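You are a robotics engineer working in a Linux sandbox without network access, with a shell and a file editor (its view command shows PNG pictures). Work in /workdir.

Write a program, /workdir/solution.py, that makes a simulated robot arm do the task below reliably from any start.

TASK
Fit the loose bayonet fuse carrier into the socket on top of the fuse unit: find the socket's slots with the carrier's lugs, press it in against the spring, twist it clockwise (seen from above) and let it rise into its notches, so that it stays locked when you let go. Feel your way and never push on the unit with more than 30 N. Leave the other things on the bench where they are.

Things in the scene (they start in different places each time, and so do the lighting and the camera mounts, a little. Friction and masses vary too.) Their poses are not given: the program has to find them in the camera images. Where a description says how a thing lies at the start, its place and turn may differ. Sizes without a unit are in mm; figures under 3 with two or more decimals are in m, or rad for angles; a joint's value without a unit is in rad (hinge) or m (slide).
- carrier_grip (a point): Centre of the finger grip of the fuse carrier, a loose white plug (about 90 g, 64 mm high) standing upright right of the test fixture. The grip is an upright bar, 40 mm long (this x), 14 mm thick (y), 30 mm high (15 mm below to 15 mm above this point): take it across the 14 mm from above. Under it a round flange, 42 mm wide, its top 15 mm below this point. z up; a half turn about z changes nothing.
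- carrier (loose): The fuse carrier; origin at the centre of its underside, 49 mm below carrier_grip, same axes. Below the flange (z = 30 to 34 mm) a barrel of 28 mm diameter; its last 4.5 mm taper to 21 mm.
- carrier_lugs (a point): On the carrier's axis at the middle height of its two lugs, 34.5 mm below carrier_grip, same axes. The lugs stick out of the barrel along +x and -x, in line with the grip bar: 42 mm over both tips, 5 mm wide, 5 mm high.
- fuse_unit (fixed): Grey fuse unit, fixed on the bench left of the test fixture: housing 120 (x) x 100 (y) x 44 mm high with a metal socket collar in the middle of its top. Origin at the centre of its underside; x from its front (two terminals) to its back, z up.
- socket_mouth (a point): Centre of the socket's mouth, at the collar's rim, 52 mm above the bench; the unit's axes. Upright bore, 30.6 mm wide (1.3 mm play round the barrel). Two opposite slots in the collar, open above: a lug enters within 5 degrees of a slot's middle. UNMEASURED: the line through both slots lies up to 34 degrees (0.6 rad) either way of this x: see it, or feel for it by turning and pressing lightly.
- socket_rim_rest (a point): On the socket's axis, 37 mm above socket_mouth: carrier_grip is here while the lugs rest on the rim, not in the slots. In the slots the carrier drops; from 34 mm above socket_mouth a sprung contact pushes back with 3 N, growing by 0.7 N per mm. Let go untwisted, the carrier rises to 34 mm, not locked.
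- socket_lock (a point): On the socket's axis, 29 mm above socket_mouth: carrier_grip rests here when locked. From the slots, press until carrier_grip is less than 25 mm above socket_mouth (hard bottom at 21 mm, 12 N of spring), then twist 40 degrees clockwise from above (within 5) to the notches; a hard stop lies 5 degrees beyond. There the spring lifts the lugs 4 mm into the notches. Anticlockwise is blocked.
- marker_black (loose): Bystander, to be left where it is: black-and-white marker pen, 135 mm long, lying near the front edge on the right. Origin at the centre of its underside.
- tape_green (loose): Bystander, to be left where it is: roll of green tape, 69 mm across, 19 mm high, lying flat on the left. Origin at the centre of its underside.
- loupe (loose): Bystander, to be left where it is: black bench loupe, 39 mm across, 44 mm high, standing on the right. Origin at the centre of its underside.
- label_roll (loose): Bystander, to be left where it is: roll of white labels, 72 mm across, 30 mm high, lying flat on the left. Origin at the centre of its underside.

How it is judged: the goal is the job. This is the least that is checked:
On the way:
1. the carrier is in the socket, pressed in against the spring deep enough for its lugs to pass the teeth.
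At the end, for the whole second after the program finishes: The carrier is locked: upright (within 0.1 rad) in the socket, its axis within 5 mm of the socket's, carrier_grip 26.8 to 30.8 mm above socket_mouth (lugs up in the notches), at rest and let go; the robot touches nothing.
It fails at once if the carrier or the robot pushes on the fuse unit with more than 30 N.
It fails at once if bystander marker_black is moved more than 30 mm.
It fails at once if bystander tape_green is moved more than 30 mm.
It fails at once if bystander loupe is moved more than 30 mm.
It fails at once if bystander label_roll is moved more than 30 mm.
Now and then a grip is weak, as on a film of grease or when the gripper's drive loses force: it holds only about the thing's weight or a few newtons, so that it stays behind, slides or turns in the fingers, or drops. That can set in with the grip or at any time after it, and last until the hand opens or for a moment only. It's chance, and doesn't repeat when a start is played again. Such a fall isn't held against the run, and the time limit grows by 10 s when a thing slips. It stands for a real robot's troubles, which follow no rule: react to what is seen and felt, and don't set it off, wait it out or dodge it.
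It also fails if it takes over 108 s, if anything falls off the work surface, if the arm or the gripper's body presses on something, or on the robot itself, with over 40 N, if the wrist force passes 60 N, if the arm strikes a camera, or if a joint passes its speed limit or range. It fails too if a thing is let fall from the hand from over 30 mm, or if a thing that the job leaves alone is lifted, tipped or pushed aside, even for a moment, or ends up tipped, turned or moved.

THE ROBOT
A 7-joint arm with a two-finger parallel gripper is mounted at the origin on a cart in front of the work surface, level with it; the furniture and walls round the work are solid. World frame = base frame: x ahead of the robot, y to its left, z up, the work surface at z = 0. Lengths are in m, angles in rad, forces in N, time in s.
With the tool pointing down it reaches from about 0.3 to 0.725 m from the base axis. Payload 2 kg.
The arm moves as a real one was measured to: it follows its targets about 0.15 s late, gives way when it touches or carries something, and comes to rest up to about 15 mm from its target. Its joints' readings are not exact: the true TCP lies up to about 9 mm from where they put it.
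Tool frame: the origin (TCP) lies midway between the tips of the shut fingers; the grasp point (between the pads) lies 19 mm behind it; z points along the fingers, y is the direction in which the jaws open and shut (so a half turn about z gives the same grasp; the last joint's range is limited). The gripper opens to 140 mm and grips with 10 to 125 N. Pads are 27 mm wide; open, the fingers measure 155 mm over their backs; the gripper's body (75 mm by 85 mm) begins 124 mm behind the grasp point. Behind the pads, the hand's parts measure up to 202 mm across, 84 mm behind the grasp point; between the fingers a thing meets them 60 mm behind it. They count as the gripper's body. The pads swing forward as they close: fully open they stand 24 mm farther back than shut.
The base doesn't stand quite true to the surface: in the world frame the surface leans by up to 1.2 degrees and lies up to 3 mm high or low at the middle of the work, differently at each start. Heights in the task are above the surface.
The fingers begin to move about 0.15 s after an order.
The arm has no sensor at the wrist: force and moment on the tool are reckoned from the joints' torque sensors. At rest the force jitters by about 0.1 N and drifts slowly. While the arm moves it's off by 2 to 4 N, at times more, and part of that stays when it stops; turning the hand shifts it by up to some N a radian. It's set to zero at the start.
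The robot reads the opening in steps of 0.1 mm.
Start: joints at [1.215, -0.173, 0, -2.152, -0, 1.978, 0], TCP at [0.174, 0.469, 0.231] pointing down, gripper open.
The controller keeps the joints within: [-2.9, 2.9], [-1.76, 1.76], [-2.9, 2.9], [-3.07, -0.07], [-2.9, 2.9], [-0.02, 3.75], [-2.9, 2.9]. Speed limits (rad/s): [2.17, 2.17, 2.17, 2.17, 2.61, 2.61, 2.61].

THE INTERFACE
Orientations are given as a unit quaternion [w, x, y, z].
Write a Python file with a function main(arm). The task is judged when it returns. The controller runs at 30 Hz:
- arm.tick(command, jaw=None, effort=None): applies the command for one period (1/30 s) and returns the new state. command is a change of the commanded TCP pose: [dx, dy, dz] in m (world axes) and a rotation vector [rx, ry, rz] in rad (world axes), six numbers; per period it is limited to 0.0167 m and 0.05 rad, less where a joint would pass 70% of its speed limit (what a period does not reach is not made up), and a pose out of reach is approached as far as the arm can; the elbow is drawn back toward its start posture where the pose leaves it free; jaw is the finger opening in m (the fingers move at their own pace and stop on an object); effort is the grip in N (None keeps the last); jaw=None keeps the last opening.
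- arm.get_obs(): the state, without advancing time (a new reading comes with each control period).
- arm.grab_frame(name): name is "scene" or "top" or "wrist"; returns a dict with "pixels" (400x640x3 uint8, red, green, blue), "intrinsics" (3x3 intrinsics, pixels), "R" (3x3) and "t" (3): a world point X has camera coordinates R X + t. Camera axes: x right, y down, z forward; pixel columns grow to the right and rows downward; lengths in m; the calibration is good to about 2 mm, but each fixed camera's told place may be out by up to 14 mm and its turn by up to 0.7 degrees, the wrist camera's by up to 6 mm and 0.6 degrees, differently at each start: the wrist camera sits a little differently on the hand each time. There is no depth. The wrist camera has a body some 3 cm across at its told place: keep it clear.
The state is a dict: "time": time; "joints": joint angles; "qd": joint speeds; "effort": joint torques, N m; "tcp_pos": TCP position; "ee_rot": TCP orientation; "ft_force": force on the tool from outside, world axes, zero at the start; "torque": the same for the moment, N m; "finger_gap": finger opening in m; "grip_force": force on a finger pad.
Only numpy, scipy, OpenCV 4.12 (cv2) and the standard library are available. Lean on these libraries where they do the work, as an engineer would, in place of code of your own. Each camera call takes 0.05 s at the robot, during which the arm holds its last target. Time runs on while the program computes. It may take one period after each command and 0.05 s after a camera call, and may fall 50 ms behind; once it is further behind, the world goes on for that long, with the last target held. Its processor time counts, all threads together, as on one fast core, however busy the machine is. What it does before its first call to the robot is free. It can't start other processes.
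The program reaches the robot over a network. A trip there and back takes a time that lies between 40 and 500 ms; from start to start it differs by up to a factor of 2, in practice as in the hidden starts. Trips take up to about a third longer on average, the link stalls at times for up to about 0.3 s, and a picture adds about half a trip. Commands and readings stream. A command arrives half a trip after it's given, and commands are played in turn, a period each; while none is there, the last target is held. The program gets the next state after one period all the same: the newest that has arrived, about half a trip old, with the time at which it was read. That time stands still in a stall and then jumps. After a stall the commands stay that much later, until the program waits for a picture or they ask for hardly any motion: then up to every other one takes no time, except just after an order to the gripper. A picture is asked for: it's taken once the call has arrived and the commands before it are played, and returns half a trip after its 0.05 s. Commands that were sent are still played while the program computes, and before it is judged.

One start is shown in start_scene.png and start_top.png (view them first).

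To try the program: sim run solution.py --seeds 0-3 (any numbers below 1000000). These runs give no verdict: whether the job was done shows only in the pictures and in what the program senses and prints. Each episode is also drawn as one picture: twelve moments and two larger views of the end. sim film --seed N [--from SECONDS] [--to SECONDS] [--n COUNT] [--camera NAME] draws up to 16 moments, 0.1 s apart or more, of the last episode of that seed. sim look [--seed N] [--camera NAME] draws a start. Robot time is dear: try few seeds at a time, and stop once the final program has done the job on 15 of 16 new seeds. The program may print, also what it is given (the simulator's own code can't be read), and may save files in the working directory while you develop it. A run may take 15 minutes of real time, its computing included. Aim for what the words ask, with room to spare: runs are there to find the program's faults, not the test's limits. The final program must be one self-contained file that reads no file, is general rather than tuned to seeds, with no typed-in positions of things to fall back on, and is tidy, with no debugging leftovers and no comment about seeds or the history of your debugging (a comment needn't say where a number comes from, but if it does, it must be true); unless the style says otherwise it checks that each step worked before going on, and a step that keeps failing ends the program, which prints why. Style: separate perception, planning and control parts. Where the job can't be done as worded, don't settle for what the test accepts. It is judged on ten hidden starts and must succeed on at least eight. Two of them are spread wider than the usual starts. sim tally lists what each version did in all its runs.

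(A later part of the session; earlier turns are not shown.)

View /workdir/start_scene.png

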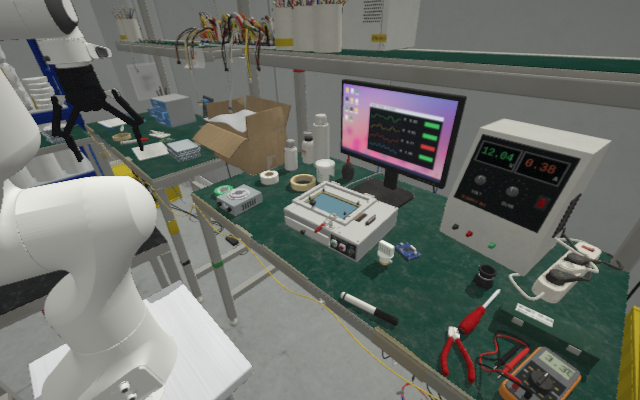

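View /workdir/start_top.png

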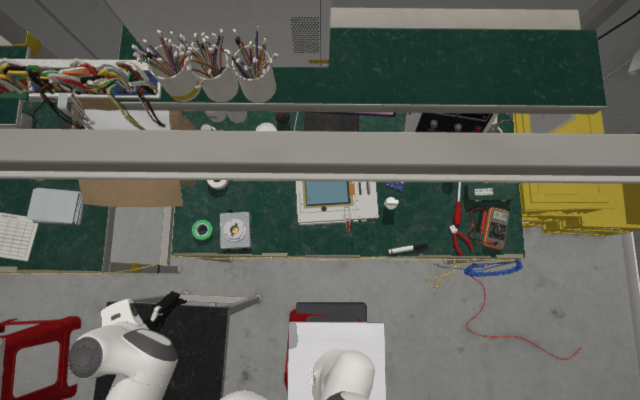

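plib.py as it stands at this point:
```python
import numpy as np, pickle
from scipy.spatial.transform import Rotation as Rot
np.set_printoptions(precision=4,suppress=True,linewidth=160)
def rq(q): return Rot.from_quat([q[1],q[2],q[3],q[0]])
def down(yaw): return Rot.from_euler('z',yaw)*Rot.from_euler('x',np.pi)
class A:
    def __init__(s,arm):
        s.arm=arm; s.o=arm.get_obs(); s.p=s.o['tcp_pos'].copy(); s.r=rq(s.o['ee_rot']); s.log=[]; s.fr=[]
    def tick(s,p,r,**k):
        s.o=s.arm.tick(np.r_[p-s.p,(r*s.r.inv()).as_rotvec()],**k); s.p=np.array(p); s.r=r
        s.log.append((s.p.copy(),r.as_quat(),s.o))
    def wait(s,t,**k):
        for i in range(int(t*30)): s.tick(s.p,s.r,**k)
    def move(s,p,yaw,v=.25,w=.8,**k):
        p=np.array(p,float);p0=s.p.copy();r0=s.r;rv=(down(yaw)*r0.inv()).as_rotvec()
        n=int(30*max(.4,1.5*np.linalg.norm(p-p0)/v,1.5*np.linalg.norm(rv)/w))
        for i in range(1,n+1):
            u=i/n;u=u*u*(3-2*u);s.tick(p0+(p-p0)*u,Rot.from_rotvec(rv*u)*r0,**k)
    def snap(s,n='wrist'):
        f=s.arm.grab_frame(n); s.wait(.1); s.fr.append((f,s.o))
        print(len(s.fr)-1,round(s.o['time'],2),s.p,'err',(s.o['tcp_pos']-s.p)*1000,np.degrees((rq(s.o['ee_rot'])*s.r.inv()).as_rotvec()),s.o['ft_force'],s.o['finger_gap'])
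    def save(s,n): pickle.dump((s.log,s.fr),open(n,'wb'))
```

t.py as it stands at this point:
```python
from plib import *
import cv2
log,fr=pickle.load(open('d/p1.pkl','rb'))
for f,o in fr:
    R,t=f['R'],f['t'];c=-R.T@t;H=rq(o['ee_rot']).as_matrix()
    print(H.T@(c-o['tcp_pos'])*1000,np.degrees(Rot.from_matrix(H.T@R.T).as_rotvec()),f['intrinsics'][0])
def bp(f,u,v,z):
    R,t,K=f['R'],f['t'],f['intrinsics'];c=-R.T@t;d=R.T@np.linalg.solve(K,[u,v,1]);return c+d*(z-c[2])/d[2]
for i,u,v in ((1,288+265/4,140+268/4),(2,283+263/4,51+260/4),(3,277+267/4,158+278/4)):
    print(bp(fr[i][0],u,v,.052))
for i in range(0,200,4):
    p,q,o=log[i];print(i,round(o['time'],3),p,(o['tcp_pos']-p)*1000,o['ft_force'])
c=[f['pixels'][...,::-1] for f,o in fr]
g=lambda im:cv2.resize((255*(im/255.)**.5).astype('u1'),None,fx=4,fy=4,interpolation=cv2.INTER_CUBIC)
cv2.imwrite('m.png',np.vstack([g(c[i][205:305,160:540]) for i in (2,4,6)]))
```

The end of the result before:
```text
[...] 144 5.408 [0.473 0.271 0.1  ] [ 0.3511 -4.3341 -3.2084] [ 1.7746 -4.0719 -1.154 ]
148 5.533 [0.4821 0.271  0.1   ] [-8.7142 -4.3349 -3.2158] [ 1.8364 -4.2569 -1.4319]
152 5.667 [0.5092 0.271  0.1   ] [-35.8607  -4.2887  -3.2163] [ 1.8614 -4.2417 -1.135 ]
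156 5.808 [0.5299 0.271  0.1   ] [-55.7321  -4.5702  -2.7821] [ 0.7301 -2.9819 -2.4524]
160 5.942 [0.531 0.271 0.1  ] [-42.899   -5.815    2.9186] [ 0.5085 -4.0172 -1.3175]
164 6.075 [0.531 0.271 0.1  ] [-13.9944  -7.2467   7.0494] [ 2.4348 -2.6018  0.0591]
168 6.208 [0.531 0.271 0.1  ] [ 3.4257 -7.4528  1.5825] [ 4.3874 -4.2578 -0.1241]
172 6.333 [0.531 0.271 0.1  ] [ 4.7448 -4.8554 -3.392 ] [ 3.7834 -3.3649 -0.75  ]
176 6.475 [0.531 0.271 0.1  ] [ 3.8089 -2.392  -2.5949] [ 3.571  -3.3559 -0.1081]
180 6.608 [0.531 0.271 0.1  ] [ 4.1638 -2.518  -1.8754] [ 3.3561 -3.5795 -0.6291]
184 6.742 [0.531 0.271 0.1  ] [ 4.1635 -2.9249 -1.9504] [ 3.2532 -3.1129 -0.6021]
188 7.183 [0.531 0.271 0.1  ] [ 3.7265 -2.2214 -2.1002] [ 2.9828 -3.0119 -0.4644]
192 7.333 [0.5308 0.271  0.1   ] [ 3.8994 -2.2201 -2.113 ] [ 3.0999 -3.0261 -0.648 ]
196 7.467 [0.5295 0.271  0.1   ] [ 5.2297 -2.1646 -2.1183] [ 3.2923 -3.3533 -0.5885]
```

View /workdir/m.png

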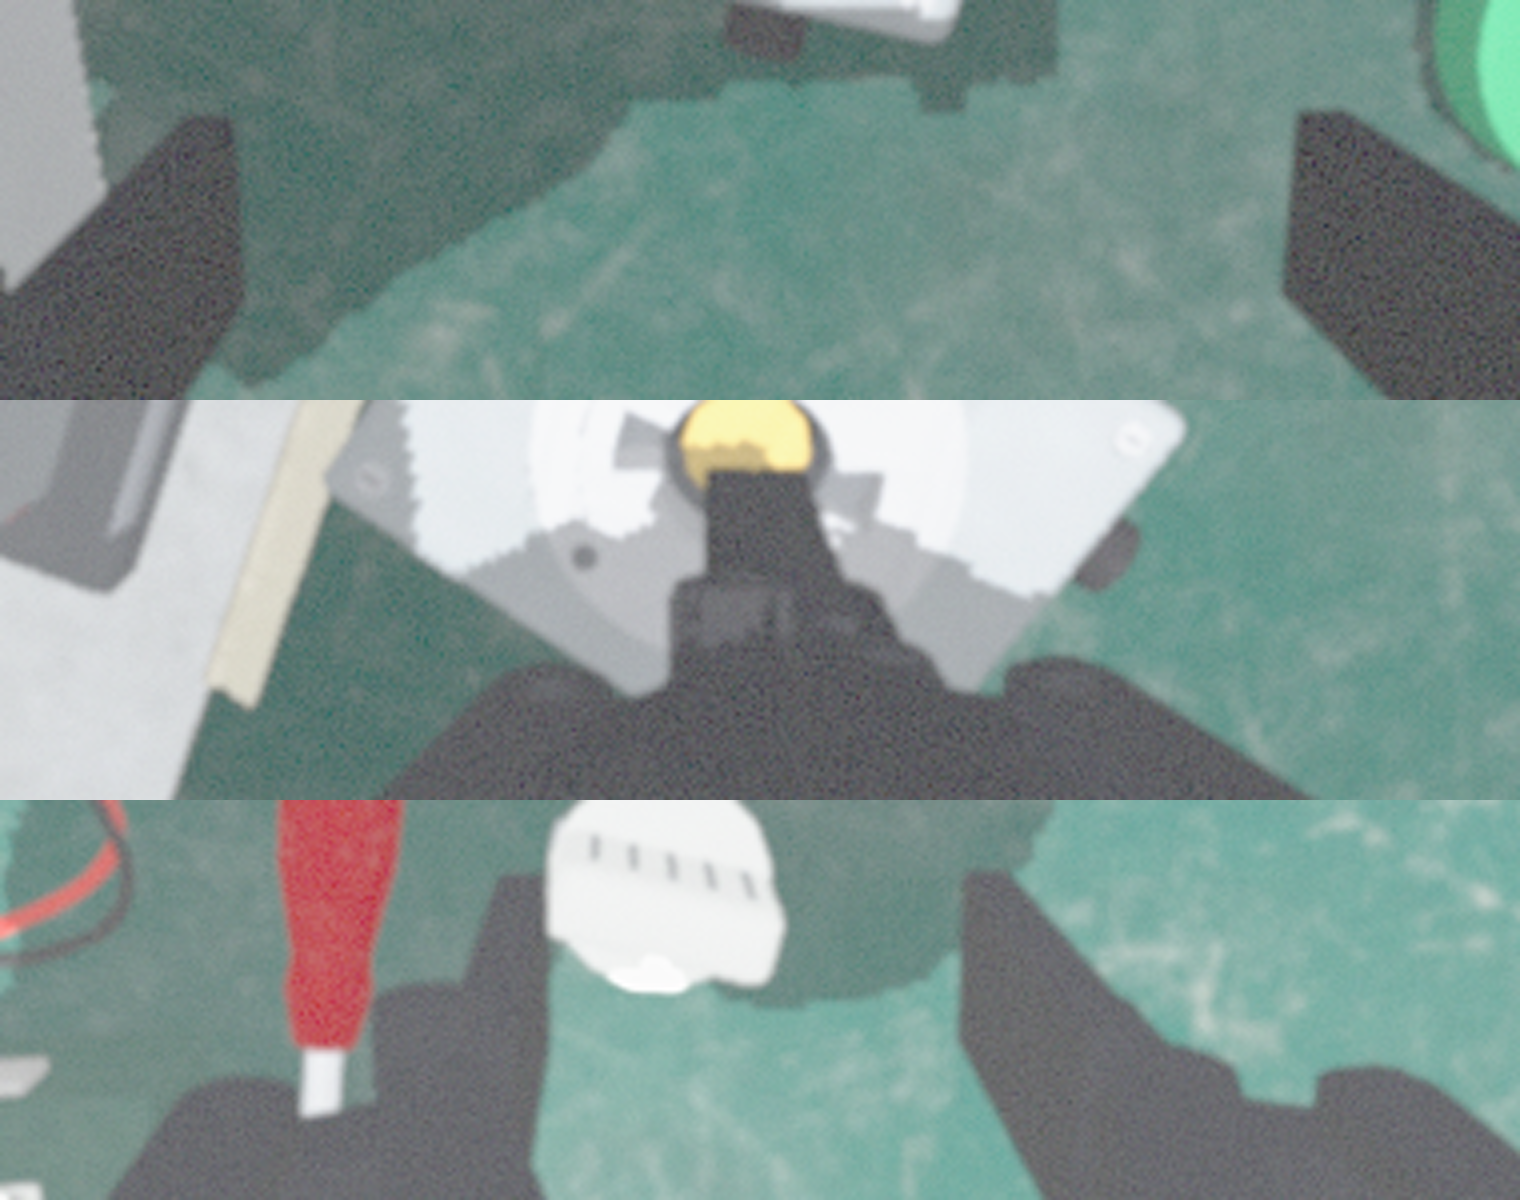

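```bash
cd /workdir; cat > part1.py <<'E'
"""Pick up the bayonet fuse carrier, find the socket's slots, press it in and lock it.

Parts: perception (model edges fitted to pictures), planning (hand poses),
control (motion and feel) and the task that strings them together.
"""
from collections import deque, namedtuple

import cv2
import numpy as np
from scipy.ndimage import map_coordinates
from scipy.optimize import least_squares
from scipy.spatial import ConvexHull
from scipy.spatial.transform import Rotation

cv2.setNumThreads(1)

MM = 1e-3
DEG = np.pi / 180
UP = np.array([0.0, 0.0, 1.0])

# Carrier, from the centre of its finger grip.
GRIP_HEIGHT = 49 * MM
BAR_SIZE = np.array([40, 14, 30]) * MM
FLANGE_RADIUS = 21 * MM
BARREL_RADIUS = 14 * MM

# Fuse unit, from the socket's mouth.
MOUTH_HEIGHT = 52 * MM
BORE_RADIUS = 15.3 * MM
SLOT_RADIUS = 22.5 * MM
SLOT_HALF_ANGLE = 14 * DEG
HOUSING_SIZE = np.array([120, 100]) * MM
HOUSING_TOP = -8 * MM

# Heights of the finger grip above the mouth, and the locking turn.
ON_RIM = 37 * MM
ON_SPRING = 34 * MM
LOCKED = 29 * MM
UNDER_TEETH = 25 * MM
BOTTOM = 21 * MM
TWIST = -40 * DEG

# Gripper.
FULL_OPENING = 140 * MM
PAD_WIDTH = 27 * MM
PAD_SWING = 24 * MM
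FINGER_THICKNESS = 7.5 * MM


class Failure(Exception):
    """A step did not work; the message says why."""


class Pose(namedtuple("Pose", "pos rot")):
    """A rigid transform: a position and a scipy Rotation."""

    def __matmul__(self, other):
        return Pose(self.apply(other.pos), self.rot * other.rot)

    def apply(self, points):
        return self.rot.apply(points) + self.pos

    def inv(self):
        return Pose(-self.rot.inv().apply(self.pos), self.rot.inv())

    def shifted(self, offset):
        return Pose(self.pos + offset, self.rot)

    @property
    def yaw(self):
        x_axis = self.rot.apply([1, 0, 0])
        return np.arctan2(x_axis[1], x_axis[0])


def upright(pos, yaw):
    return Pose(np.array(pos, float), Rotation.from_rotvec(UP * yaw))


def half_turn_nearest(yaw, reference=0.0):
    """The yaw, changed by whole half turns to lie nearest to the reference."""
    return reference + (yaw - reference + np.pi / 2) % np.pi - np.pi / 2


# ======================================================================
# Perception
# ======================================================================

class View:
    """A picture and the pose of the camera that took it."""

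    def __init__(self, pixels, intrinsics, camera):
        self.pixels, self.intrinsics, self.camera = pixels, intrinsics, camera
        self._axes = camera.rot.as_matrix()

    @classmethod
    def from_frame(cls, frame):
        to_camera = Pose(np.array(frame["t"]), Rotation.from_matrix(frame["R"]))
        return cls(frame["pixels"], np.array(frame["intrinsics"]), to_camera.inv())

    def project(self, points):
        rays = (points - self.camera.pos) @ self._axes @ self.intrinsics.T
        return rays[..., :2] / rays[..., 2:]

    def on_plane(self, pixel, height):
        ray = self._axes @ np.linalg.solve(self.intrinsics, [*pixel, 1.0])
        return self.camera.pos + ray * (height - self.camera.pos[2]) / ray[2]

    def plan(self, area, height, step):
        """The picture resampled on a level plane, and the world point of each cell."""
        (x0, x1), (y0, y1) = area
        x, y = np.meshgrid(np.arange(x0, x1, step), np.arange(y0, y1, step), indexing="ij")
        points = np.dstack([x, y, np.full_like(x, height)])
        where = self.project(points).astype(np.float32)
        return cv2.remap(self.pixels, where, None, cv2.INTER_LINEAR), points


def sample(image, pixels):
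    return map_coordinates(image, [pixels[..., 1], pixels[..., 0]], order=1, mode="nearest")


def line(start, end, count, trim=0.1):
    """Edge samples [point, tangent] along a line, leaving out its ends."""
    start, end = np.array(start, float), np.array(end, float)
    points = start + np.linspace(trim, 1 - trim, count)[:, None] * (end - start)
    tangent = (end - start) / np.linalg.norm(end - start)
    return np.stack([points, np.tile(tangent, (count, 1))], axis=1)


def arc(radius, height, angles):
    """Edge samples [point, tangent] on a level circle, running anticlockwise."""
    cos, sin, zero = np.cos(angles), np.sin(angles), np.zeros_like(angles)
    return np.stack([np.c_[radius * cos, radius * sin, zero + height], np.c_[-sin, cos, zero]], axis=1)


def backwards(edges):
    return edges * np.array([1, -1])[:, None]


def trace(view, pose, edges):
    """Pixels of edge samples, and their unit normals to the left of the tangent."""
    pixels = view.project(pose.apply(edges[:, 0]))
    along = view.project(pose.apply(edges[:, 0] + 1e-4 * edges[:, 1])) - pixels
    along /= np.linalg.norm(along, axis=1, keepdims=True) + 1e-12
    return pixels, np.c_[along[:, 1], -along[:, 0]]


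class EdgeImage:
    """One channel of a view, prepared for finding dark-to-bright steps."""

    MIN_CONTRAST = 0.2
    FULL_CONTRAST = 0.5

    def __init__(self, view, channel):
        self.view = view
        self.level = cv2.GaussianBlur(channel.astype(np.float32), (0, 0), 0.6)
        self.log = np.log(self.level + 10)

    def contrast(self, pixels, normals, reach=1.5):
        return sample(self.log, pixels + reach * normals) - sample(self.log, pixels - reach * normals)

    def support(self, pixels, normals):
        """Mean agreement, -1 to 1, of edge samples with the picture."""
        return np.clip(self.contrast(pixels, normals) / self.FULL_CONTRAST, -1, 1).mean(axis=-1)

    def snap(self, pixels, normals, reach):
        """Signed distance along each normal to the best step near it, and whether there is one."""
        step = 0.25
        offsets = np.arange(-reach, reach + step, step)
        normals = normals[:, None]
        probes = pixels[:, None] + offsets[:, None] * normals
        slope = sample(self.level, probes + 0.75 * normals) - sample(self.level, probes - 0.75 * normals)
        best = np.argmax(slope * np.exp(-0.5 * (offsets / reach) ** 2), axis=1)
        near = np.abs(offsets - offsets[best, None]) <= 0.75
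        best = np.argmax(np.where(near, slope, -np.inf), axis=1)
        contrast = self.contrast(probes[np.arange(len(best)), best], normals[:, 0])
        height, width = self.level.shape
        inside = np.all((pixels > reach) & (pixels < np.array([width, height]) - reach), axis=1)
        return offsets[best], inside & (contrast > self.MIN_CONTRAST) & (np.abs(offsets[best]) < reach)


Fit = namedtuple("Fit", "params support")


def fit_edges(images, place, outline, guess, spread, reaches=(4, 3, 2, 2)):
    """Fit a model's edges, brighter on their left, to one or more pictures.

    place(params) gives the model's pose and outline(view, pose) its visible edge samples;
    spread says how far each parameter may be expected to lie from the guess. The fit's
    support is the share of the samples that end up on an edge.
    """
    guess, spread = np.array(guess, float), np.array(spread, float)
    params = guess
    for reach in reaches:
        pose, matches, total = place(params), [], 0
        for image in images:
            edges = outline(image.view, pose)
            pixels, normals = trace(image.view, pose, edges)
            offsets, found = image.snap(pixels, normals, reach)
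            targets = pixels + offsets[:, None] * normals
            matches.append((image.view, edges[found, 0], targets[found], normals[found]))
            total += len(edges)

        def misses(scaled):
            trial = place(guess + scaled * spread)
            return np.concatenate([np.sum((view.project(trial.apply(points)) - targets) * normals, axis=1)
                                   for view, points, targets, normals in matches])

        if min(len(match[1]) for match in matches) < 8:
            return Fit(params, 0.0)
        solved = least_squares(lambda scaled: np.r_[misses(scaled), 0.5 * scaled], (params - guess) / spread,
                               loss="cauchy", f_scale=reach / 4, max_nfev=12, ftol=1e-4)
        params = guess + solved.x * spread
    return Fit(params, np.sum(np.abs(misses(solved.x)) < 1.0) / total)


def place_upright(params):
    return upright(params[:3], params[3])


def disc(radius, size):
    """A square kernel that averages over a disc, both given in cells."""
    y, x = np.ogrid[-size:size + 1, -size:size + 1]
    kernel = (np.hypot(x, y) <= radius).astype(np.float32)
    return kernel / kernel.sum()


def ring_mean(mask, inner, outer):
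    size = int(np.ceil(outer))
    kernel = ((disc(outer, size) > 0) & ((disc(inner, size) == 0) | (inner == 0))).astype(np.float32)
    return cv2.filter2D(mask.astype(np.float32), -1, kernel / kernel.sum(), borderType=cv2.BORDER_CONSTANT)


def peaks(score, points, floor, count=4):
    """World points of the best local maxima of a score map."""
    rows, cols = np.nonzero((score >= cv2.dilate(score, np.ones((15, 15)))) & (score > floor))
    found = []
    for i in np.argsort(-score[rows, cols]):
        point = points[rows[i], cols[i]]
        if all(np.linalg.norm(point - other) > 15 * MM for other in found):
            found.append(point)
    return found[:count]


# ---- the wrist camera's place on the hand ----

def fingertip_edges():
    """Outline of the fully open fingertips as the wrist camera sees it, in the tool frame."""
    x, z = PAD_WIDTH / 2, -PAD_SWING
    inner, outer = FULL_OPENING / 2, FULL_OPENING / 2 + FINGER_THICKNESS
    corners = [(x, inner, z), (-x, inner, z), (-x, outer, z), (-x, outer, z - 25 * MM)]
    one = np.concatenate([line(a, b, 12, 0.2) for a, b in zip(corners, corners[1:])])
    return np.concatenate([one, backwards(one * [1, -1, 1])])


def calibrate_mount(views, told_mount):
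    """The camera's pose in the tool frame, corrected until the open fingertips fit the pictures.

    The fingers stay put in the picture and are darker than anything behind them, so the
    brightest of several pictures shows them best.
    """
    view = View(np.max([v.pixels for v in views], axis=0), views[0].intrinsics, told_mount)
    image, edges = EdgeImage(view, view.pixels.max(axis=2)), fingertip_edges()
    pixels, normals = trace(view, upright([0, 0, 0], 0), edges)
    across, along = np.arange(-10, 10.1, 0.7) * MM, np.arange(-8, 8.1, 2) * MM
    shifts = np.stack(np.meshgrid(across, across, along), axis=-1).reshape(-1, 1, 3)
    best = np.argmax(image.support(view.project(edges[:, 0] + shifts), normals))
    fit = fit_edges([image], place_upright, lambda *_: edges, [*shifts[best, 0], 0],
                    [5 * MM, 5 * MM, 5 * MM, 1 * DEG], reaches=(3, 2, 2))
    if fit.support < 0.6:
        raise Failure("the fingertips cannot be made out in the wrist picture")
    return place_upright(fit.params).inv() @ told_mount


# ---- the socket ----

def spot_socket(view, area):
    """Rough place of the socket's mouth: a brass spot in the middle of a grey top."""
    step = 2 * MM
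    plan, points = view.plan(area, MOUTH_HEIGHT, step)
    hue, saturation, value = cv2.split(cv2.cvtColor(plan, cv2.COLOR_RGB2HSV))
    brass = (hue > 10) & (hue < 40) & (saturation > 60) & (value > 60)
    grey = (saturation < 60) & (value > 55)
    score = ring_mean(brass, 0, 11 * MM / step) * ring_mean(grey, 24 * MM / step, 46 * MM / step) ** 3
    found = peaks(score, points, 0.2)
    if not found:
        raise Failure("the socket is not in the picture")
    return found[0]


def socket_edges():
    """Rim of the bore and of its two slots, which lie along x."""
    def at(radius, angle):
        return radius * np.cos(angle), radius * np.sin(angle), 0

    half = SLOT_HALF_ANGLE
    one = np.concatenate([
        line(at(BORE_RADIUS, -half), at(SLOT_RADIUS, -half), 8, 0.25),
        arc(SLOT_RADIUS, 0, np.linspace(-0.6, 0.6, 6) * half),
        line(at(SLOT_RADIUS, half), at(BORE_RADIUS, half), 8, 0.25),
        arc(BORE_RADIUS, 0, np.linspace(1.6 * half, np.pi - 1.6 * half, 24))])
    return backwards(np.concatenate([one, one * [-1, -1, 1]]))


def housing_edges():
    x, y = HOUSING_SIZE / 2
    corners = [(x, y, HOUSING_TOP), (-x, y, HOUSING_TOP), (-x, -y, HOUSING_TOP), (x, -y, HOUSING_TOP)]
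    return np.concatenate([line(corners[i - 1], corners[i], 20) for i in range(4)])


def best_placing(image, edges, centres, yaws):
    """The [x, y, z, yaw] among the given ones at which the edges agree best with the picture."""
    trials = []
    for yaw in yaws:
        pose = upright(centres[0], yaw)
        _, normals = trace(image.view, pose, edges)
        support = image.support(image.view.project(pose.rot.apply(edges[:, 0]) + centres[:, None]), normals)
        trials.append((support.max(), *centres[np.argmax(support)], yaw))
    return np.array(max(trials)[1:])


def measure_socket(views, rough):
    """Pose of the socket's mouth, with x through the slots, from wrist views above it."""
    images = [EdgeImage(view, view.pixels[..., 0]) for view in views]
    centre = spot_socket(views[0], [(c - 90 * MM, c + 90 * MM) for c in rough[:2]])
    across = np.arange(-5, 5.1, 1.0) * MM
    centres = centre + np.stack(np.meshgrid(across, across, [0]), axis=-1).reshape(-1, 3)
    edges = socket_edges()
    guess = best_placing(images[0], edges, centres, np.arange(-90, 90, 4) * DEG)
    fit = fit_edges(images, place_upright, lambda *_: edges, guess, [5 * MM, 5 * MM, 10 * MM, 5 * DEG])
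    if fit.support < 0.6:
        raise Failure("the socket's rim and slots do not fit the picture")
    return fit


# ---- the carrier ----

def carrier_parts():
    """Edge samples of the carrier's convex parts, about the centre of its grip."""
    def box(size, height, counts):
        edges = []
        for axis, count in enumerate(counts):
            for signs in ([1, 1], [1, -1], [-1, 1], [-1, -1]):
                start, end = (np.insert(signs, axis, s) * np.array(size) / 2 + height * UP for s in (-1, 1))
                edges.append(line(start, end, count, 0.0))
        return np.concatenate(edges)

    def drum(radius, top, bottom, count):
        angles = np.linspace(0, 2 * np.pi, count, endpoint=False)
        return np.concatenate([arc(radius, top, angles), arc(radius, bottom, angles)])

    return [drum(FLANGE_RADIUS, -15 * MM, -19 * MM, 72), box(BAR_SIZE, 0, (20, 8, 8)),
            drum(BARREL_RADIUS, -19 * MM, -44.5 * MM, 36), box([42 * MM, 5 * MM, 5 * MM], -34.5 * MM, (2, 2, 2))]


CARRIER_PARTS = carrier_parts()


def carrier_outline(view, pose):
    """Those edge samples that form the carrier's silhouette, with the carrier on their left."""
    edges = np.concatenate(CARRIER_PARTS)
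    pixels, normals = trace(view, pose, edges)
    hulls = [ConvexHull(view.project(pose.apply(part[:, 0]))).equations for part in CARRIER_PARTS]

    def covered(probes):
        return np.any([np.all(probes @ hull[:, :2].T + hull[:, 2] < 0, axis=1) for hull in hulls], axis=0)

    left, right = covered(pixels + 0.2 * normals), covered(pixels - 0.2 * normals)
    return np.concatenate([edges[left & ~right], backwards(edges[right & ~left])])


def whiteness(view):
    return EdgeImage(view, view.pixels.min(axis=2))


def spot_carrier(view, area):
    """Rough places of the carrier's grip: white discs of the flange's size, best first."""
    step = 2 * MM
    plan, points = view.plan(area, GRIP_HEIGHT - 10 * MM, step)
    _, saturation, value = cv2.split(cv2.cvtColor(plan, cv2.COLOR_RGB2HSV))
    white = (saturation < 60) & (value > 110)
    score = ring_mean(white, 0, FLANGE_RADIUS / step) - ring_mean(white, 26 * MM / step, 34 * MM / step)
    return [point + 10 * MM * UP for point in peaks(score, points, 0.45)]


def measure_carrier(views, rough):
    """The best fit of an upright carrier near a rough place, over all turns of its bar."""
    images = [whiteness(view) for view in views]
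    fits = [fit_edges(images, place_upright, carrier_outline, [*rough, yaw],
                      [5 * MM, 5 * MM, 10 * MM, 30 * DEG], reaches=(6, 4, 3, 2))
            for yaw in np.arange(-90, 90, 30) * DEG]
    return max(fits, key=lambda fit: fit.support)
E
cat > t.py <<'E'
from part1 import *
import pickle,time
from plib import rq
np.set_printoptions(precision=4,suppress=True,linewidth=160)
log,fr=pickle.load(open('d/p1.pkl','rb'))
o,F=pickle.load(open('d/p0.pkl','rb'))
print(spot_socket(View.from_frame(F['top']),[(.3,.75),(-.1,.6)]))
print(spot_carrier(View.from_frame(F['top']),[(.3,.75),(-.6,.6)]))
V=[View.from_frame(f) for f,o in fr]
H=[Pose(o['tcp_pos'],rq(o['ee_rot'])) for f,o in fr]
told=H[0].inv()@V[0].camera
for vs in (V[:1],V[1:2],V[2:3],V[:4]):
  try:
    t=time.time();m=calibrate_mount(vs,told);print((m.pos-told.pos)*1e3,(m.rot*told.rot.inv()).as_rotvec()/DEG,time.time()-t)
  except Failure as e: print(e);m=told
V=[View(v.pixels,v.intrinsics,v.camera@told.inv()@m) for v in V]
tiles=[]
def draw(v,pose,edges,h=50):
    px,n=trace(v,pose,edges);c=np.round(px.mean(0)).astype(int);s=400/(2*h)
    im=cv2.resize(cv2.getRectSubPix(v.pixels,(2*h,2*h),(c[0]-.5,c[1]-.5))[...,::-1],(400,400),interpolation=cv2.INTER_CUBIC)
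    for p in px: cv2.circle(im,tuple(np.round(((p-c+h+.5)*s-.5)*16).astype(int)),16,(0,0,255),-1,cv2.LINE_AA,4)
    tiles.append(im)
for ids in ([0],[1],[2],[3],[1,2]):
    t=time.time();f=measure_socket([V[i] for i in ids],np.array([.463,.271,0]));print(ids,f.params*[1e3,1e3,1e3,1/DEG],f.support,time.time()-t)
    draw(V[ids[0]],place_upright(f.params),socket_edges(),40)
for ids in ([5],[6],[7]):
    t=time.time();c=spot_carrier(V[ids[0]],[(.3,.75),(-.6,.6)]);print(c)
    f=measure_carrier([V[i] for i in ids],c[0]);print(ids,f.params*[1e3,1e3,1e3,1/DEG],f.support,time.time()-t)
    p=place_upright(f.params);draw(V[ids[0]],p,carrier_outline(V[ids[0]],p),40)
e=fingertip_edges()
draw(V[2],H[2],e[:36],40);draw(V[2],H[2],e[36:],40)
while len(tiles)%4: tiles.append(tiles[0]*0)
cv2.imwrite('m.png',np.vstack([np.hstack(tiles[i:i+4]) for i in range(0,len(tiles),4)]))
E
python3 t.py
```

View /workdir/m.png

```text
[0.462 0.27  0.052]
[array([ 0.528, -0.358,  0.049]), array([ 0.51 , -0.556,  0.049]), array([0.728, 0.578, 0.049]), array([0.662, 0.576, 0.049])]
the fingertips cannot be made out in the wrist picture
the fingertips cannot be made out in the wrist picture
the fingertips cannot be made out in the wrist picture
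the fingertips cannot be made out in the wrist picture
[0] [468.9957 274.7344  43.1237   8.0612] 0.7934782608695652 0.09783482551574707
[1] [469.167  274.5424  36.8535   8.3959] 0.75 0.0951228141784668
[2] [465.7376 272.6094  51.8791   8.4042] 0.9130434782608695 0.09451794624328613
[3] [461.4952 277.0482  58.9296   9.0719] 0.6847826086956522 0.09711050987243652
[1, 2] [465.7507 272.7971  49.8263   8.5082] 0.6358695652173914 0.10682487487792969
[array([ 0.536, -0.364,  0.049]), array([ 0.738, -0.45 ,  0.049]), array([ 0.518, -0.572,  0.049]), array([ 0.522, -0.554,  0.049])]
[5] [ 534.8556 -363.6844   55.3901  -99.8055] 0.9019607843137255 0.15398550033569336
[array([ 0.534, -0.362,  0.049]), array([ 0.522, -0.146,  0.049]), array([ 0.612, -0.134,  0.049]), array([ 0.518, -0.572,  0.049])]
[6] [ 534.3775 -362.6289   52.9228 -100.4757] 0.78 0.15401220321655273
[array([ 0.532, -0.368,  0.049]), array([ 0.338, -0.572,  0.049]), array([ 0.37 , -0.29 ,  0.049])]
[7] [ 533.3739 -367.7444   50.1439   74.7654] 0.9019607843137255 0.154649019241333
```

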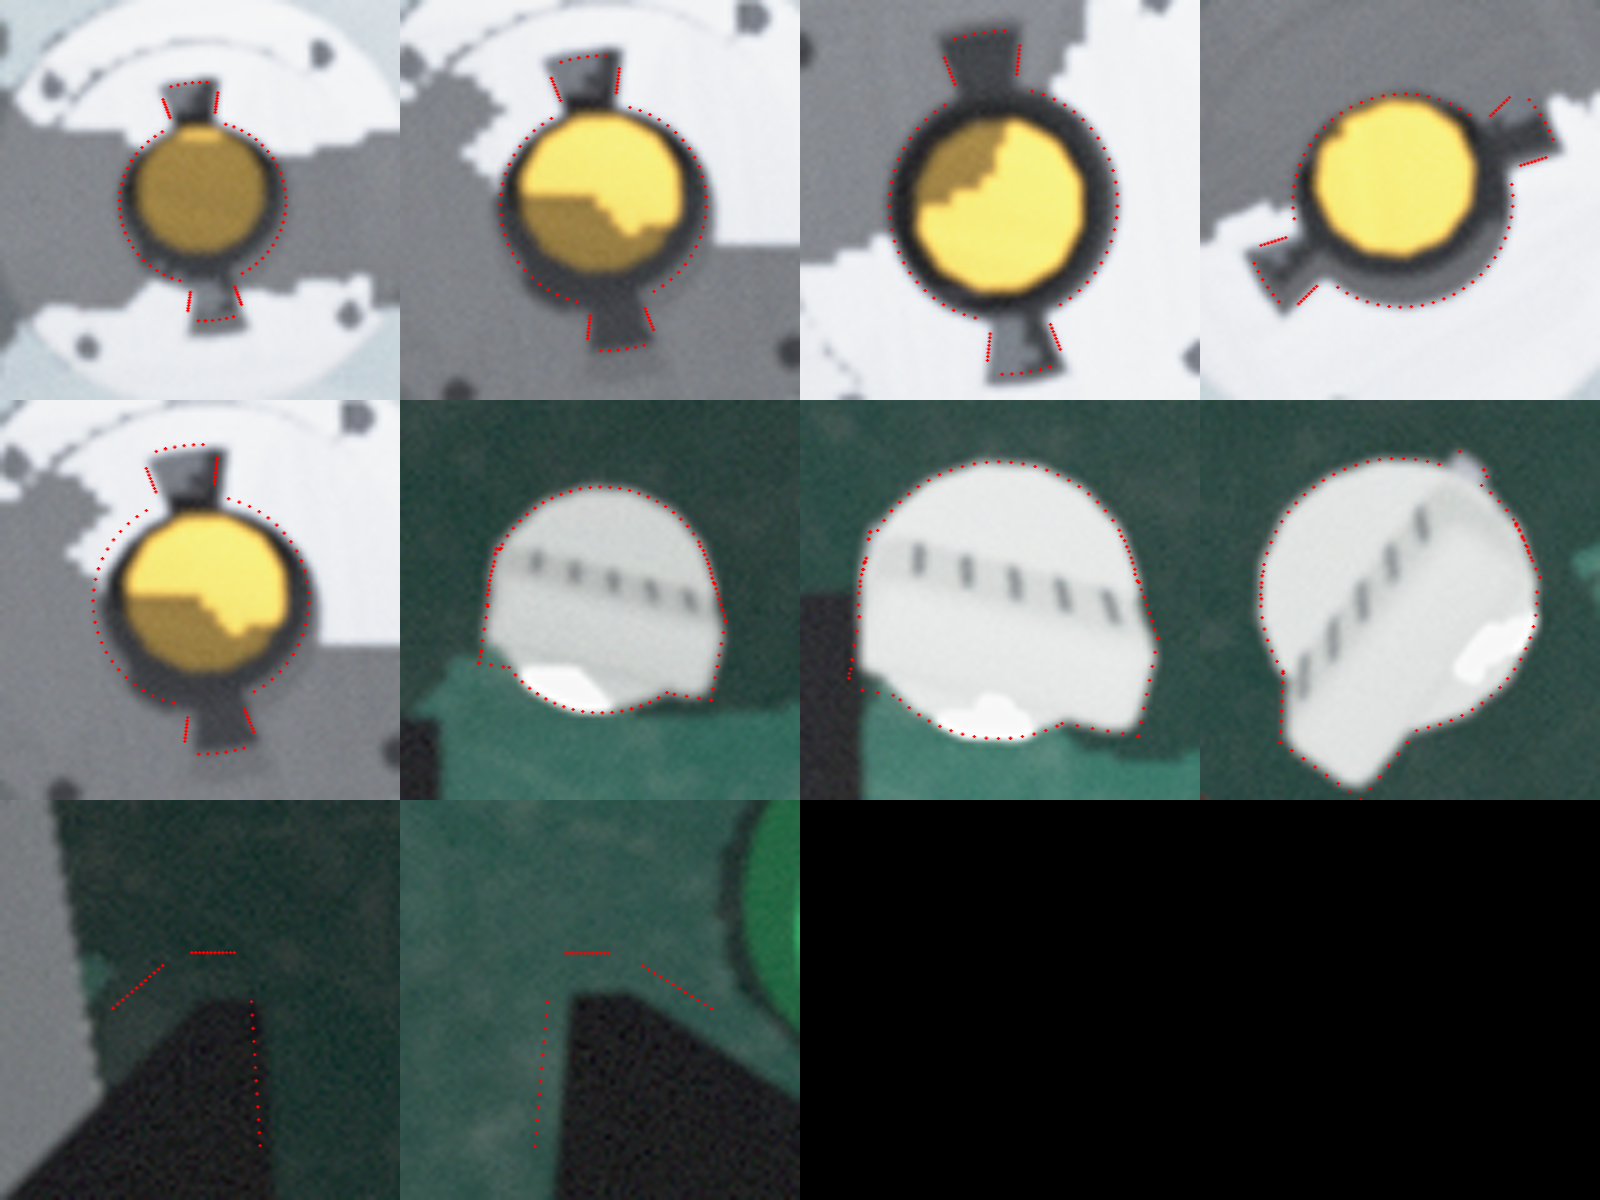

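```bash
cd /workdir; python3 - <<'E'
s=open('part1.py').read()
s=s.replace("return np.concatenate([one, backwards(one * [1, -1, 1])])","return np.concatenate([backwards(one), one * [1, -1, 1]])")
s=s.replace("SLOT_RADIUS = 22.5","SLOT_RADIUS = 24").replace("SLOT_HALF_ANGLE = 14","SLOT_HALF_ANGLE = 13")
a=s.index("def measure_socket");b=s.index("# ---- the carrier ----")
s=s[:a]+'''def measure_socket(view, rough):
    """Pose of the socket's mouth, with x through the slots, from a wrist view straight above it.

    The housing's outline gives the distance; the rim gives the centre and the slots' line.
    """
    image = EdgeImage(view, view.pixels[..., 0])
    centre = spot_socket(view, [(c - 90 * MM, c + 90 * MM) for c in rough[:2]])
    across = np.arange(-4, 4.1, 1.0) * MM
    offsets = np.stack(np.meshgrid(across, across, [0]), axis=-1).reshape(-1, 3)
    rim, housing = socket_edges(), housing_edges()
    slots = best_placing(image, rim, centre + offsets, np.arange(-90, 90, 4) * DEG)

    sight = (view.camera.pos - slots[:3]) / (view.camera.pos[2] - slots[2])
    centres = slots[:3] + np.arange(-20, 21, 4)[:, None] * MM * sight
    guess = best_placing(image, housing, centres, slots[3] + np.arange(-44, 45, 2) * DEG)
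    unit = fit_edges([image], place_upright, lambda *_: housing, guess, [5 * MM, 5 * MM, 10 * MM, 5 * DEG])
    if unit.support < 0.5:
        raise Failure("the fuse unit's outline does not fit the picture")

    guess = [*(slots[:3] + (unit.params[2] - slots[2]) * sight), slots[3]]
    mouth = fit_edges([image], place_upright, lambda *_: rim, guess,
                      [2 * MM, 2 * MM, 0.2 * MM, 5 * DEG], reaches=(2, 2, 2))
    if mouth.support < 0.6:
        raise Failure("the socket's rim and slots do not fit the picture")
    print('SOCK',unit.params*[1e3,1e3,1e3,1/DEG],unit.support,mouth.params*[1e3,1e3,1e3,1/DEG],mouth.support)  #DBG
    return place_upright(mouth.params)


'''+s[b:]
a=s.index("def carrier_parts");b=s.index("CARRIER_PARTS =")
s=s[:a]+'''def carrier_parts():
    """Edge samples of the carrier's convex parts (flange, bar, barrel, lugs), about its grip's centre."""
    def prism(corners, top, bottom):
        levels = [np.c_[corners, np.full(len(corners), z)] for z in (top, bottom)]
        ends = [(level[i - 1], level[i]) for level in levels for i in range(len(corners))]
        counts = [int(np.linalg.norm(b - a) / (2 * MM)) + 1 for a, b in ends]
        return np.concatenate([line(a, b, n, 0.25 / n) for (a, b), n in zip(ends, counts)]
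                              + [line(a, b, int((top - bottom) / (4 * MM)) + 1) for a, b in zip(*levels)])

    def oblong(length, width, bevel):
        x, y = length / 2, width / 2
        half = np.array([(x, bevel - y), (x, y - bevel), (x - bevel, y), (bevel - x, y)])
        return np.concatenate([half, -half])

    def drum(radius, top, bottom, count):
        angles = np.linspace(0, 2 * np.pi, count, endpoint=False)
        return np.concatenate([arc(radius, top, angles), arc(radius, bottom, angles)])

    return [drum(FLANGE_RADIUS, -15 * MM, -19 * MM, 72),
            prism(oblong(40 * MM, BAR_THICKNESS, 1.5 * MM), 15 * MM, -15 * MM),
            drum(BARREL_RADIUS, -19 * MM, -44.5 * MM, 36),
            prism(oblong(42 * MM, 5 * MM, 1 * MM), -32 * MM, -37 * MM)]


'''+s[b:]
s=s.replace("BAR_SIZE = np.array([40, 14, 30]) * MM","BAR_THICKNESS = 14 * MM")
open('part1.py','w').write(s)
t=open('t.py').read()
t=t.replace("""for ids in ([0],[1],[2],[3],[1,2]):""","for ids in ([0],[1],[2],[3]):").replace("f=measure_socket([V[i] for i in ids],np.array([.463,.271,0]));print(ids,f.params*[1e3,1e3,1e3,1/DEG],f.support,time.time()-t)","f=measure_socket(V[ids[0]],np.array([.463,.271,0]));print(time.time()-t)").replace("place_upright(f.params),socket_edges()","f,socket_edges()").replace("for ids in ([5],[6],[7]):","for ids in ([5],[6],[7],[6,7]):")
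open('t.py','w').write(t)
E
python3 t.py
```

View /workdir/m.png

```text
[0.462 0.27  0.052]
[array([ 0.528, -0.358,  0.049]), array([ 0.51 , -0.556,  0.049]), array([0.728, 0.578, 0.049]), array([0.662, 0.576, 0.049])]
[-4.5872  1.6096  1.0461] [0.     0.     0.3067] 0.1333787441253662
[-4.7391  1.7147  0.8633] [-0.      0.      0.3596] 0.08418750762939453
[-4.7474  1.6192  1.0605] [ 0.     -0.      0.3818] 0.075469970703125
[-4.5153  1.911   1.4957] [ 0.     -0.      0.1316] 0.0793616771697998
SOCK [461.6834 271.9524  58.1688 -13.4868] 0.925 [461.8475 271.8861  58.0875   8.1489] 0.7391304347826086
0.06200981140136719
Traceback (most recent call last):
  File "/workdir/t.py", line 24, in <module>
    t=time.time();f=measure_socket(V[ids[0]],np.array([.463,.271,0]));print(time.time()-t)
                    ~~~~~~~~~~~~~~^^^^^^^^^^^^^^^^^^^^^^^^^^^^^^^^^^^
  File "/workdir/part1.py", line 344, in measure_socket
    raise Failure("the socket's rim and slots do not fit the picture")
part1.Failure: the socket's rim and slots do not fit the picture
```

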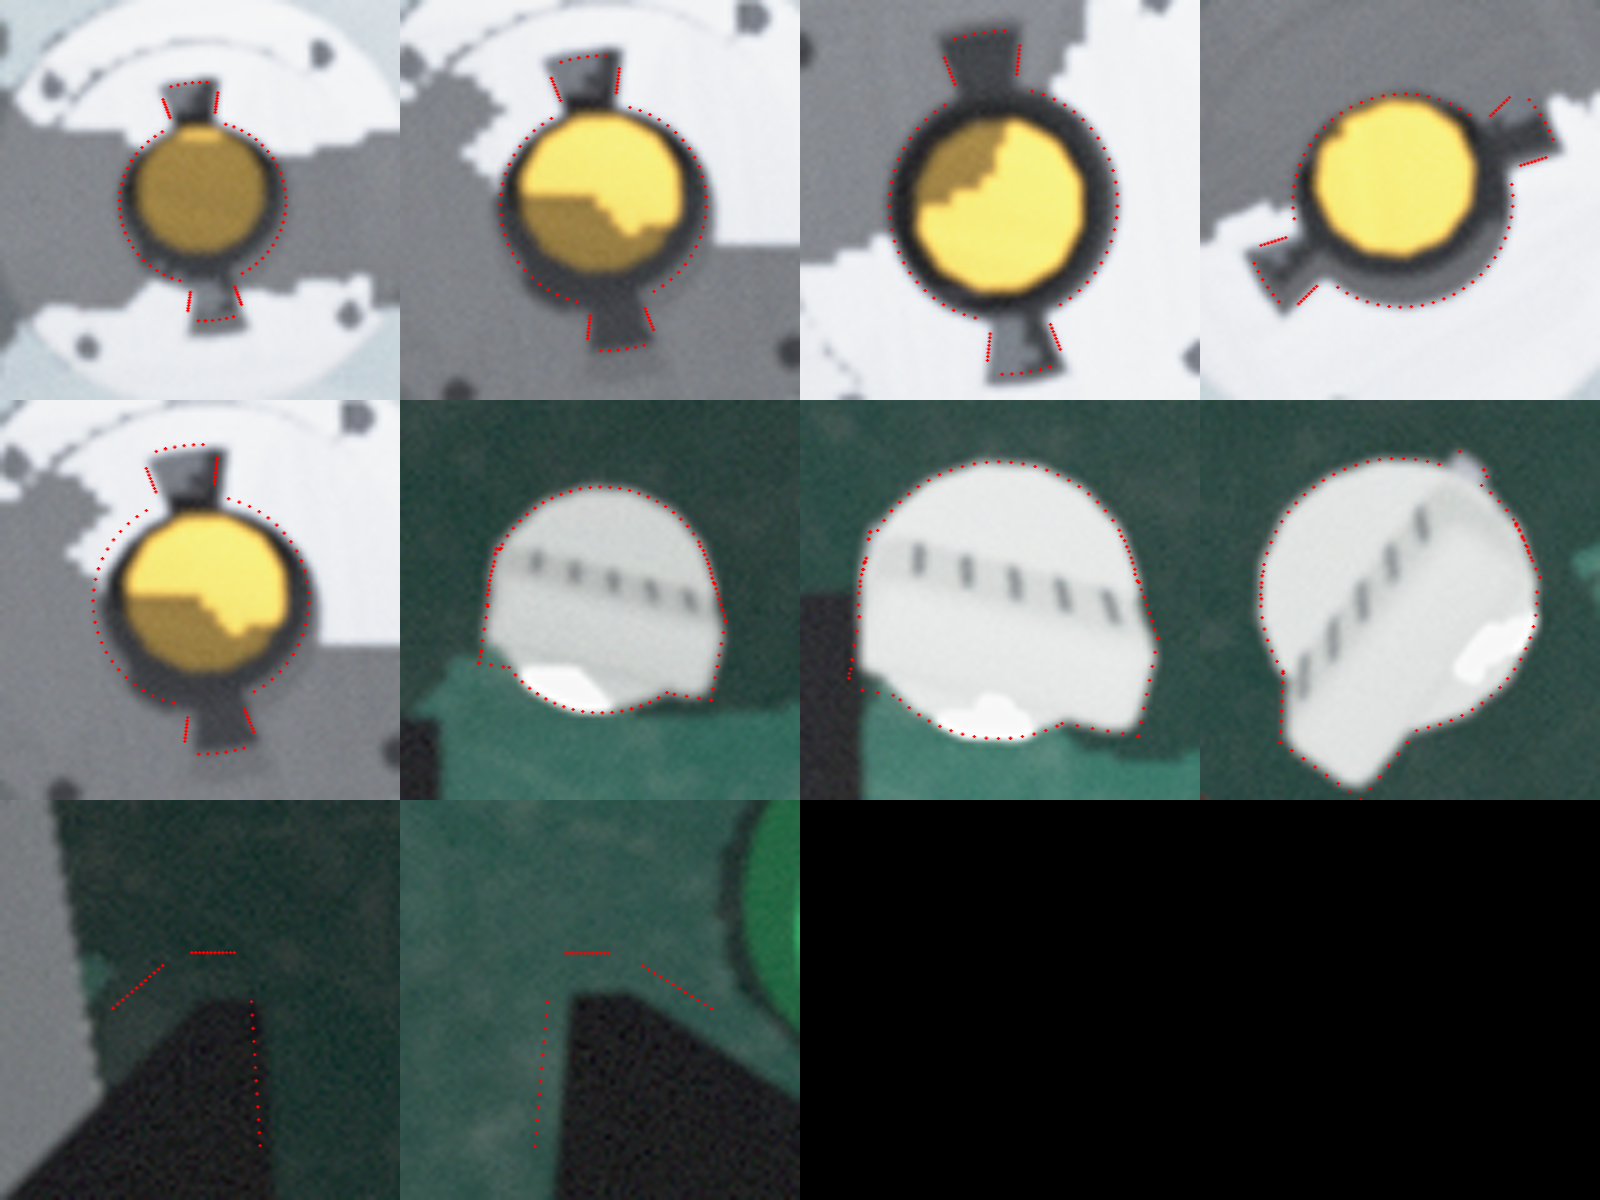

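```bash
cd /workdir; python3 - <<'E'
s=open('part1.py').read()
s=s.replace("""    guess = [*(slots[:3] + (unit.params[2] - slots[2]) * sight), slots[3]]
    mouth = fit_edges([image], place_upright, lambda *_: rim, guess,
                      [2 * MM, 2 * MM, 0.2 * MM, 5 * DEG], reaches=(2, 2, 2))
    if mouth.support < 0.6:""","""    guess = best_placing(image, rim, unit.params[None, :3], unit.params[3] + np.arange(-40, 41) * DEG)
    mouth = fit_edges([image], place_upright, lambda *_: rim, guess,
                      [0.1 * MM, 0.1 * MM, 0.1 * MM, 5 * DEG], reaches=(2, 2))
    if mouth.support < 0.45:""").replace("The housing's outline gives the distance; the rim gives the centre and the slots' line.","The housing's outline gives the place, and the rim the line through the slots.")
open('part1.py','w').write(s)
E
python3 t.py
```

View /workdir/m.png

```text
[0.462 0.27  0.052]
[array([ 0.528, -0.358,  0.049]), array([ 0.51 , -0.556,  0.049]), array([0.728, 0.578, 0.049]), array([0.662, 0.576, 0.049])]
[-4.5872  1.6096  1.0461] [0.     0.     0.3067] 0.08005475997924805
[-4.7391  1.7147  0.8633] [-0.      0.      0.3596] 0.07196784019470215
[-4.7474  1.6192  1.0605] [ 0.     -0.      0.3818] 0.07336974143981934
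[-4.5153  1.911   1.4957] [ 0.     -0.      0.1316] 0.07410264015197754
SOCK [461.6834 271.9524  58.1688 -13.4868] 0.925 [461.7176 271.9053  58.1547   8.1194] 0.7391304347826086
0.06694436073303223
SOCK [461.0527 271.6165  57.9235 -13.4785] 1.0 [461.5129 271.5655  57.9041   8.4121] 0.6195652173913043
0.06477642059326172
SOCK [461.5727 270.4014  56.7095 -13.2727] 0.9375 [461.5123 270.3941  56.6488   8.1057] 0.8586956521739131
0.0637967586517334
SOCK [462.0804 272.0534  57.8385 -13.1899] 0.7625 [461.479  272.0777  57.8196   8.5319] 0.717391304347826
0.06487178802490234
[array([ 0.53 , -0.366,  0.049]), array([ 0.73 , -0.452,  0.049]), array([ 0.516, -0.554,  0.049]), array([ 0.514, -0.574,  0.049])]
[5] [ 530.2391 -365.7138   54.434   -99.8272] 0.9611650485436893 0.11759376525878906
[array([ 0.53 , -0.364,  0.049]), array([ 0.518, -0.15 ,  0.049]), array([ 0.606, -0.138,  0.049]), array([ 0.512, -0.572,  0.049])]
[6] [ 529.7216 -364.7017   52.0407 -100.1504] 0.8653846153846154 0.12126398086547852
[array([ 0.528, -0.364,  0.049]), array([ 0.334, -0.568,  0.049]), array([ 0.37 , -0.286,  0.049]), array([ 0.74 , -0.344,  0.049])]
[7] [ 529.7694 -364.3727   48.6484   72.9104] 0.979381443298969 0.11892271041870117
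[array([ 0.53 , -0.364,  0.049]), array([ 0.518, -0.15 ,  0.049]), array([ 0.606, -0.138,  0.049]), array([ 0.512, -0.572,  0.049])]
[6, 7] [ 529.8194 -364.3733   48.8827 -106.388 ] 0.8656716417910447 0.1596686840057373
```

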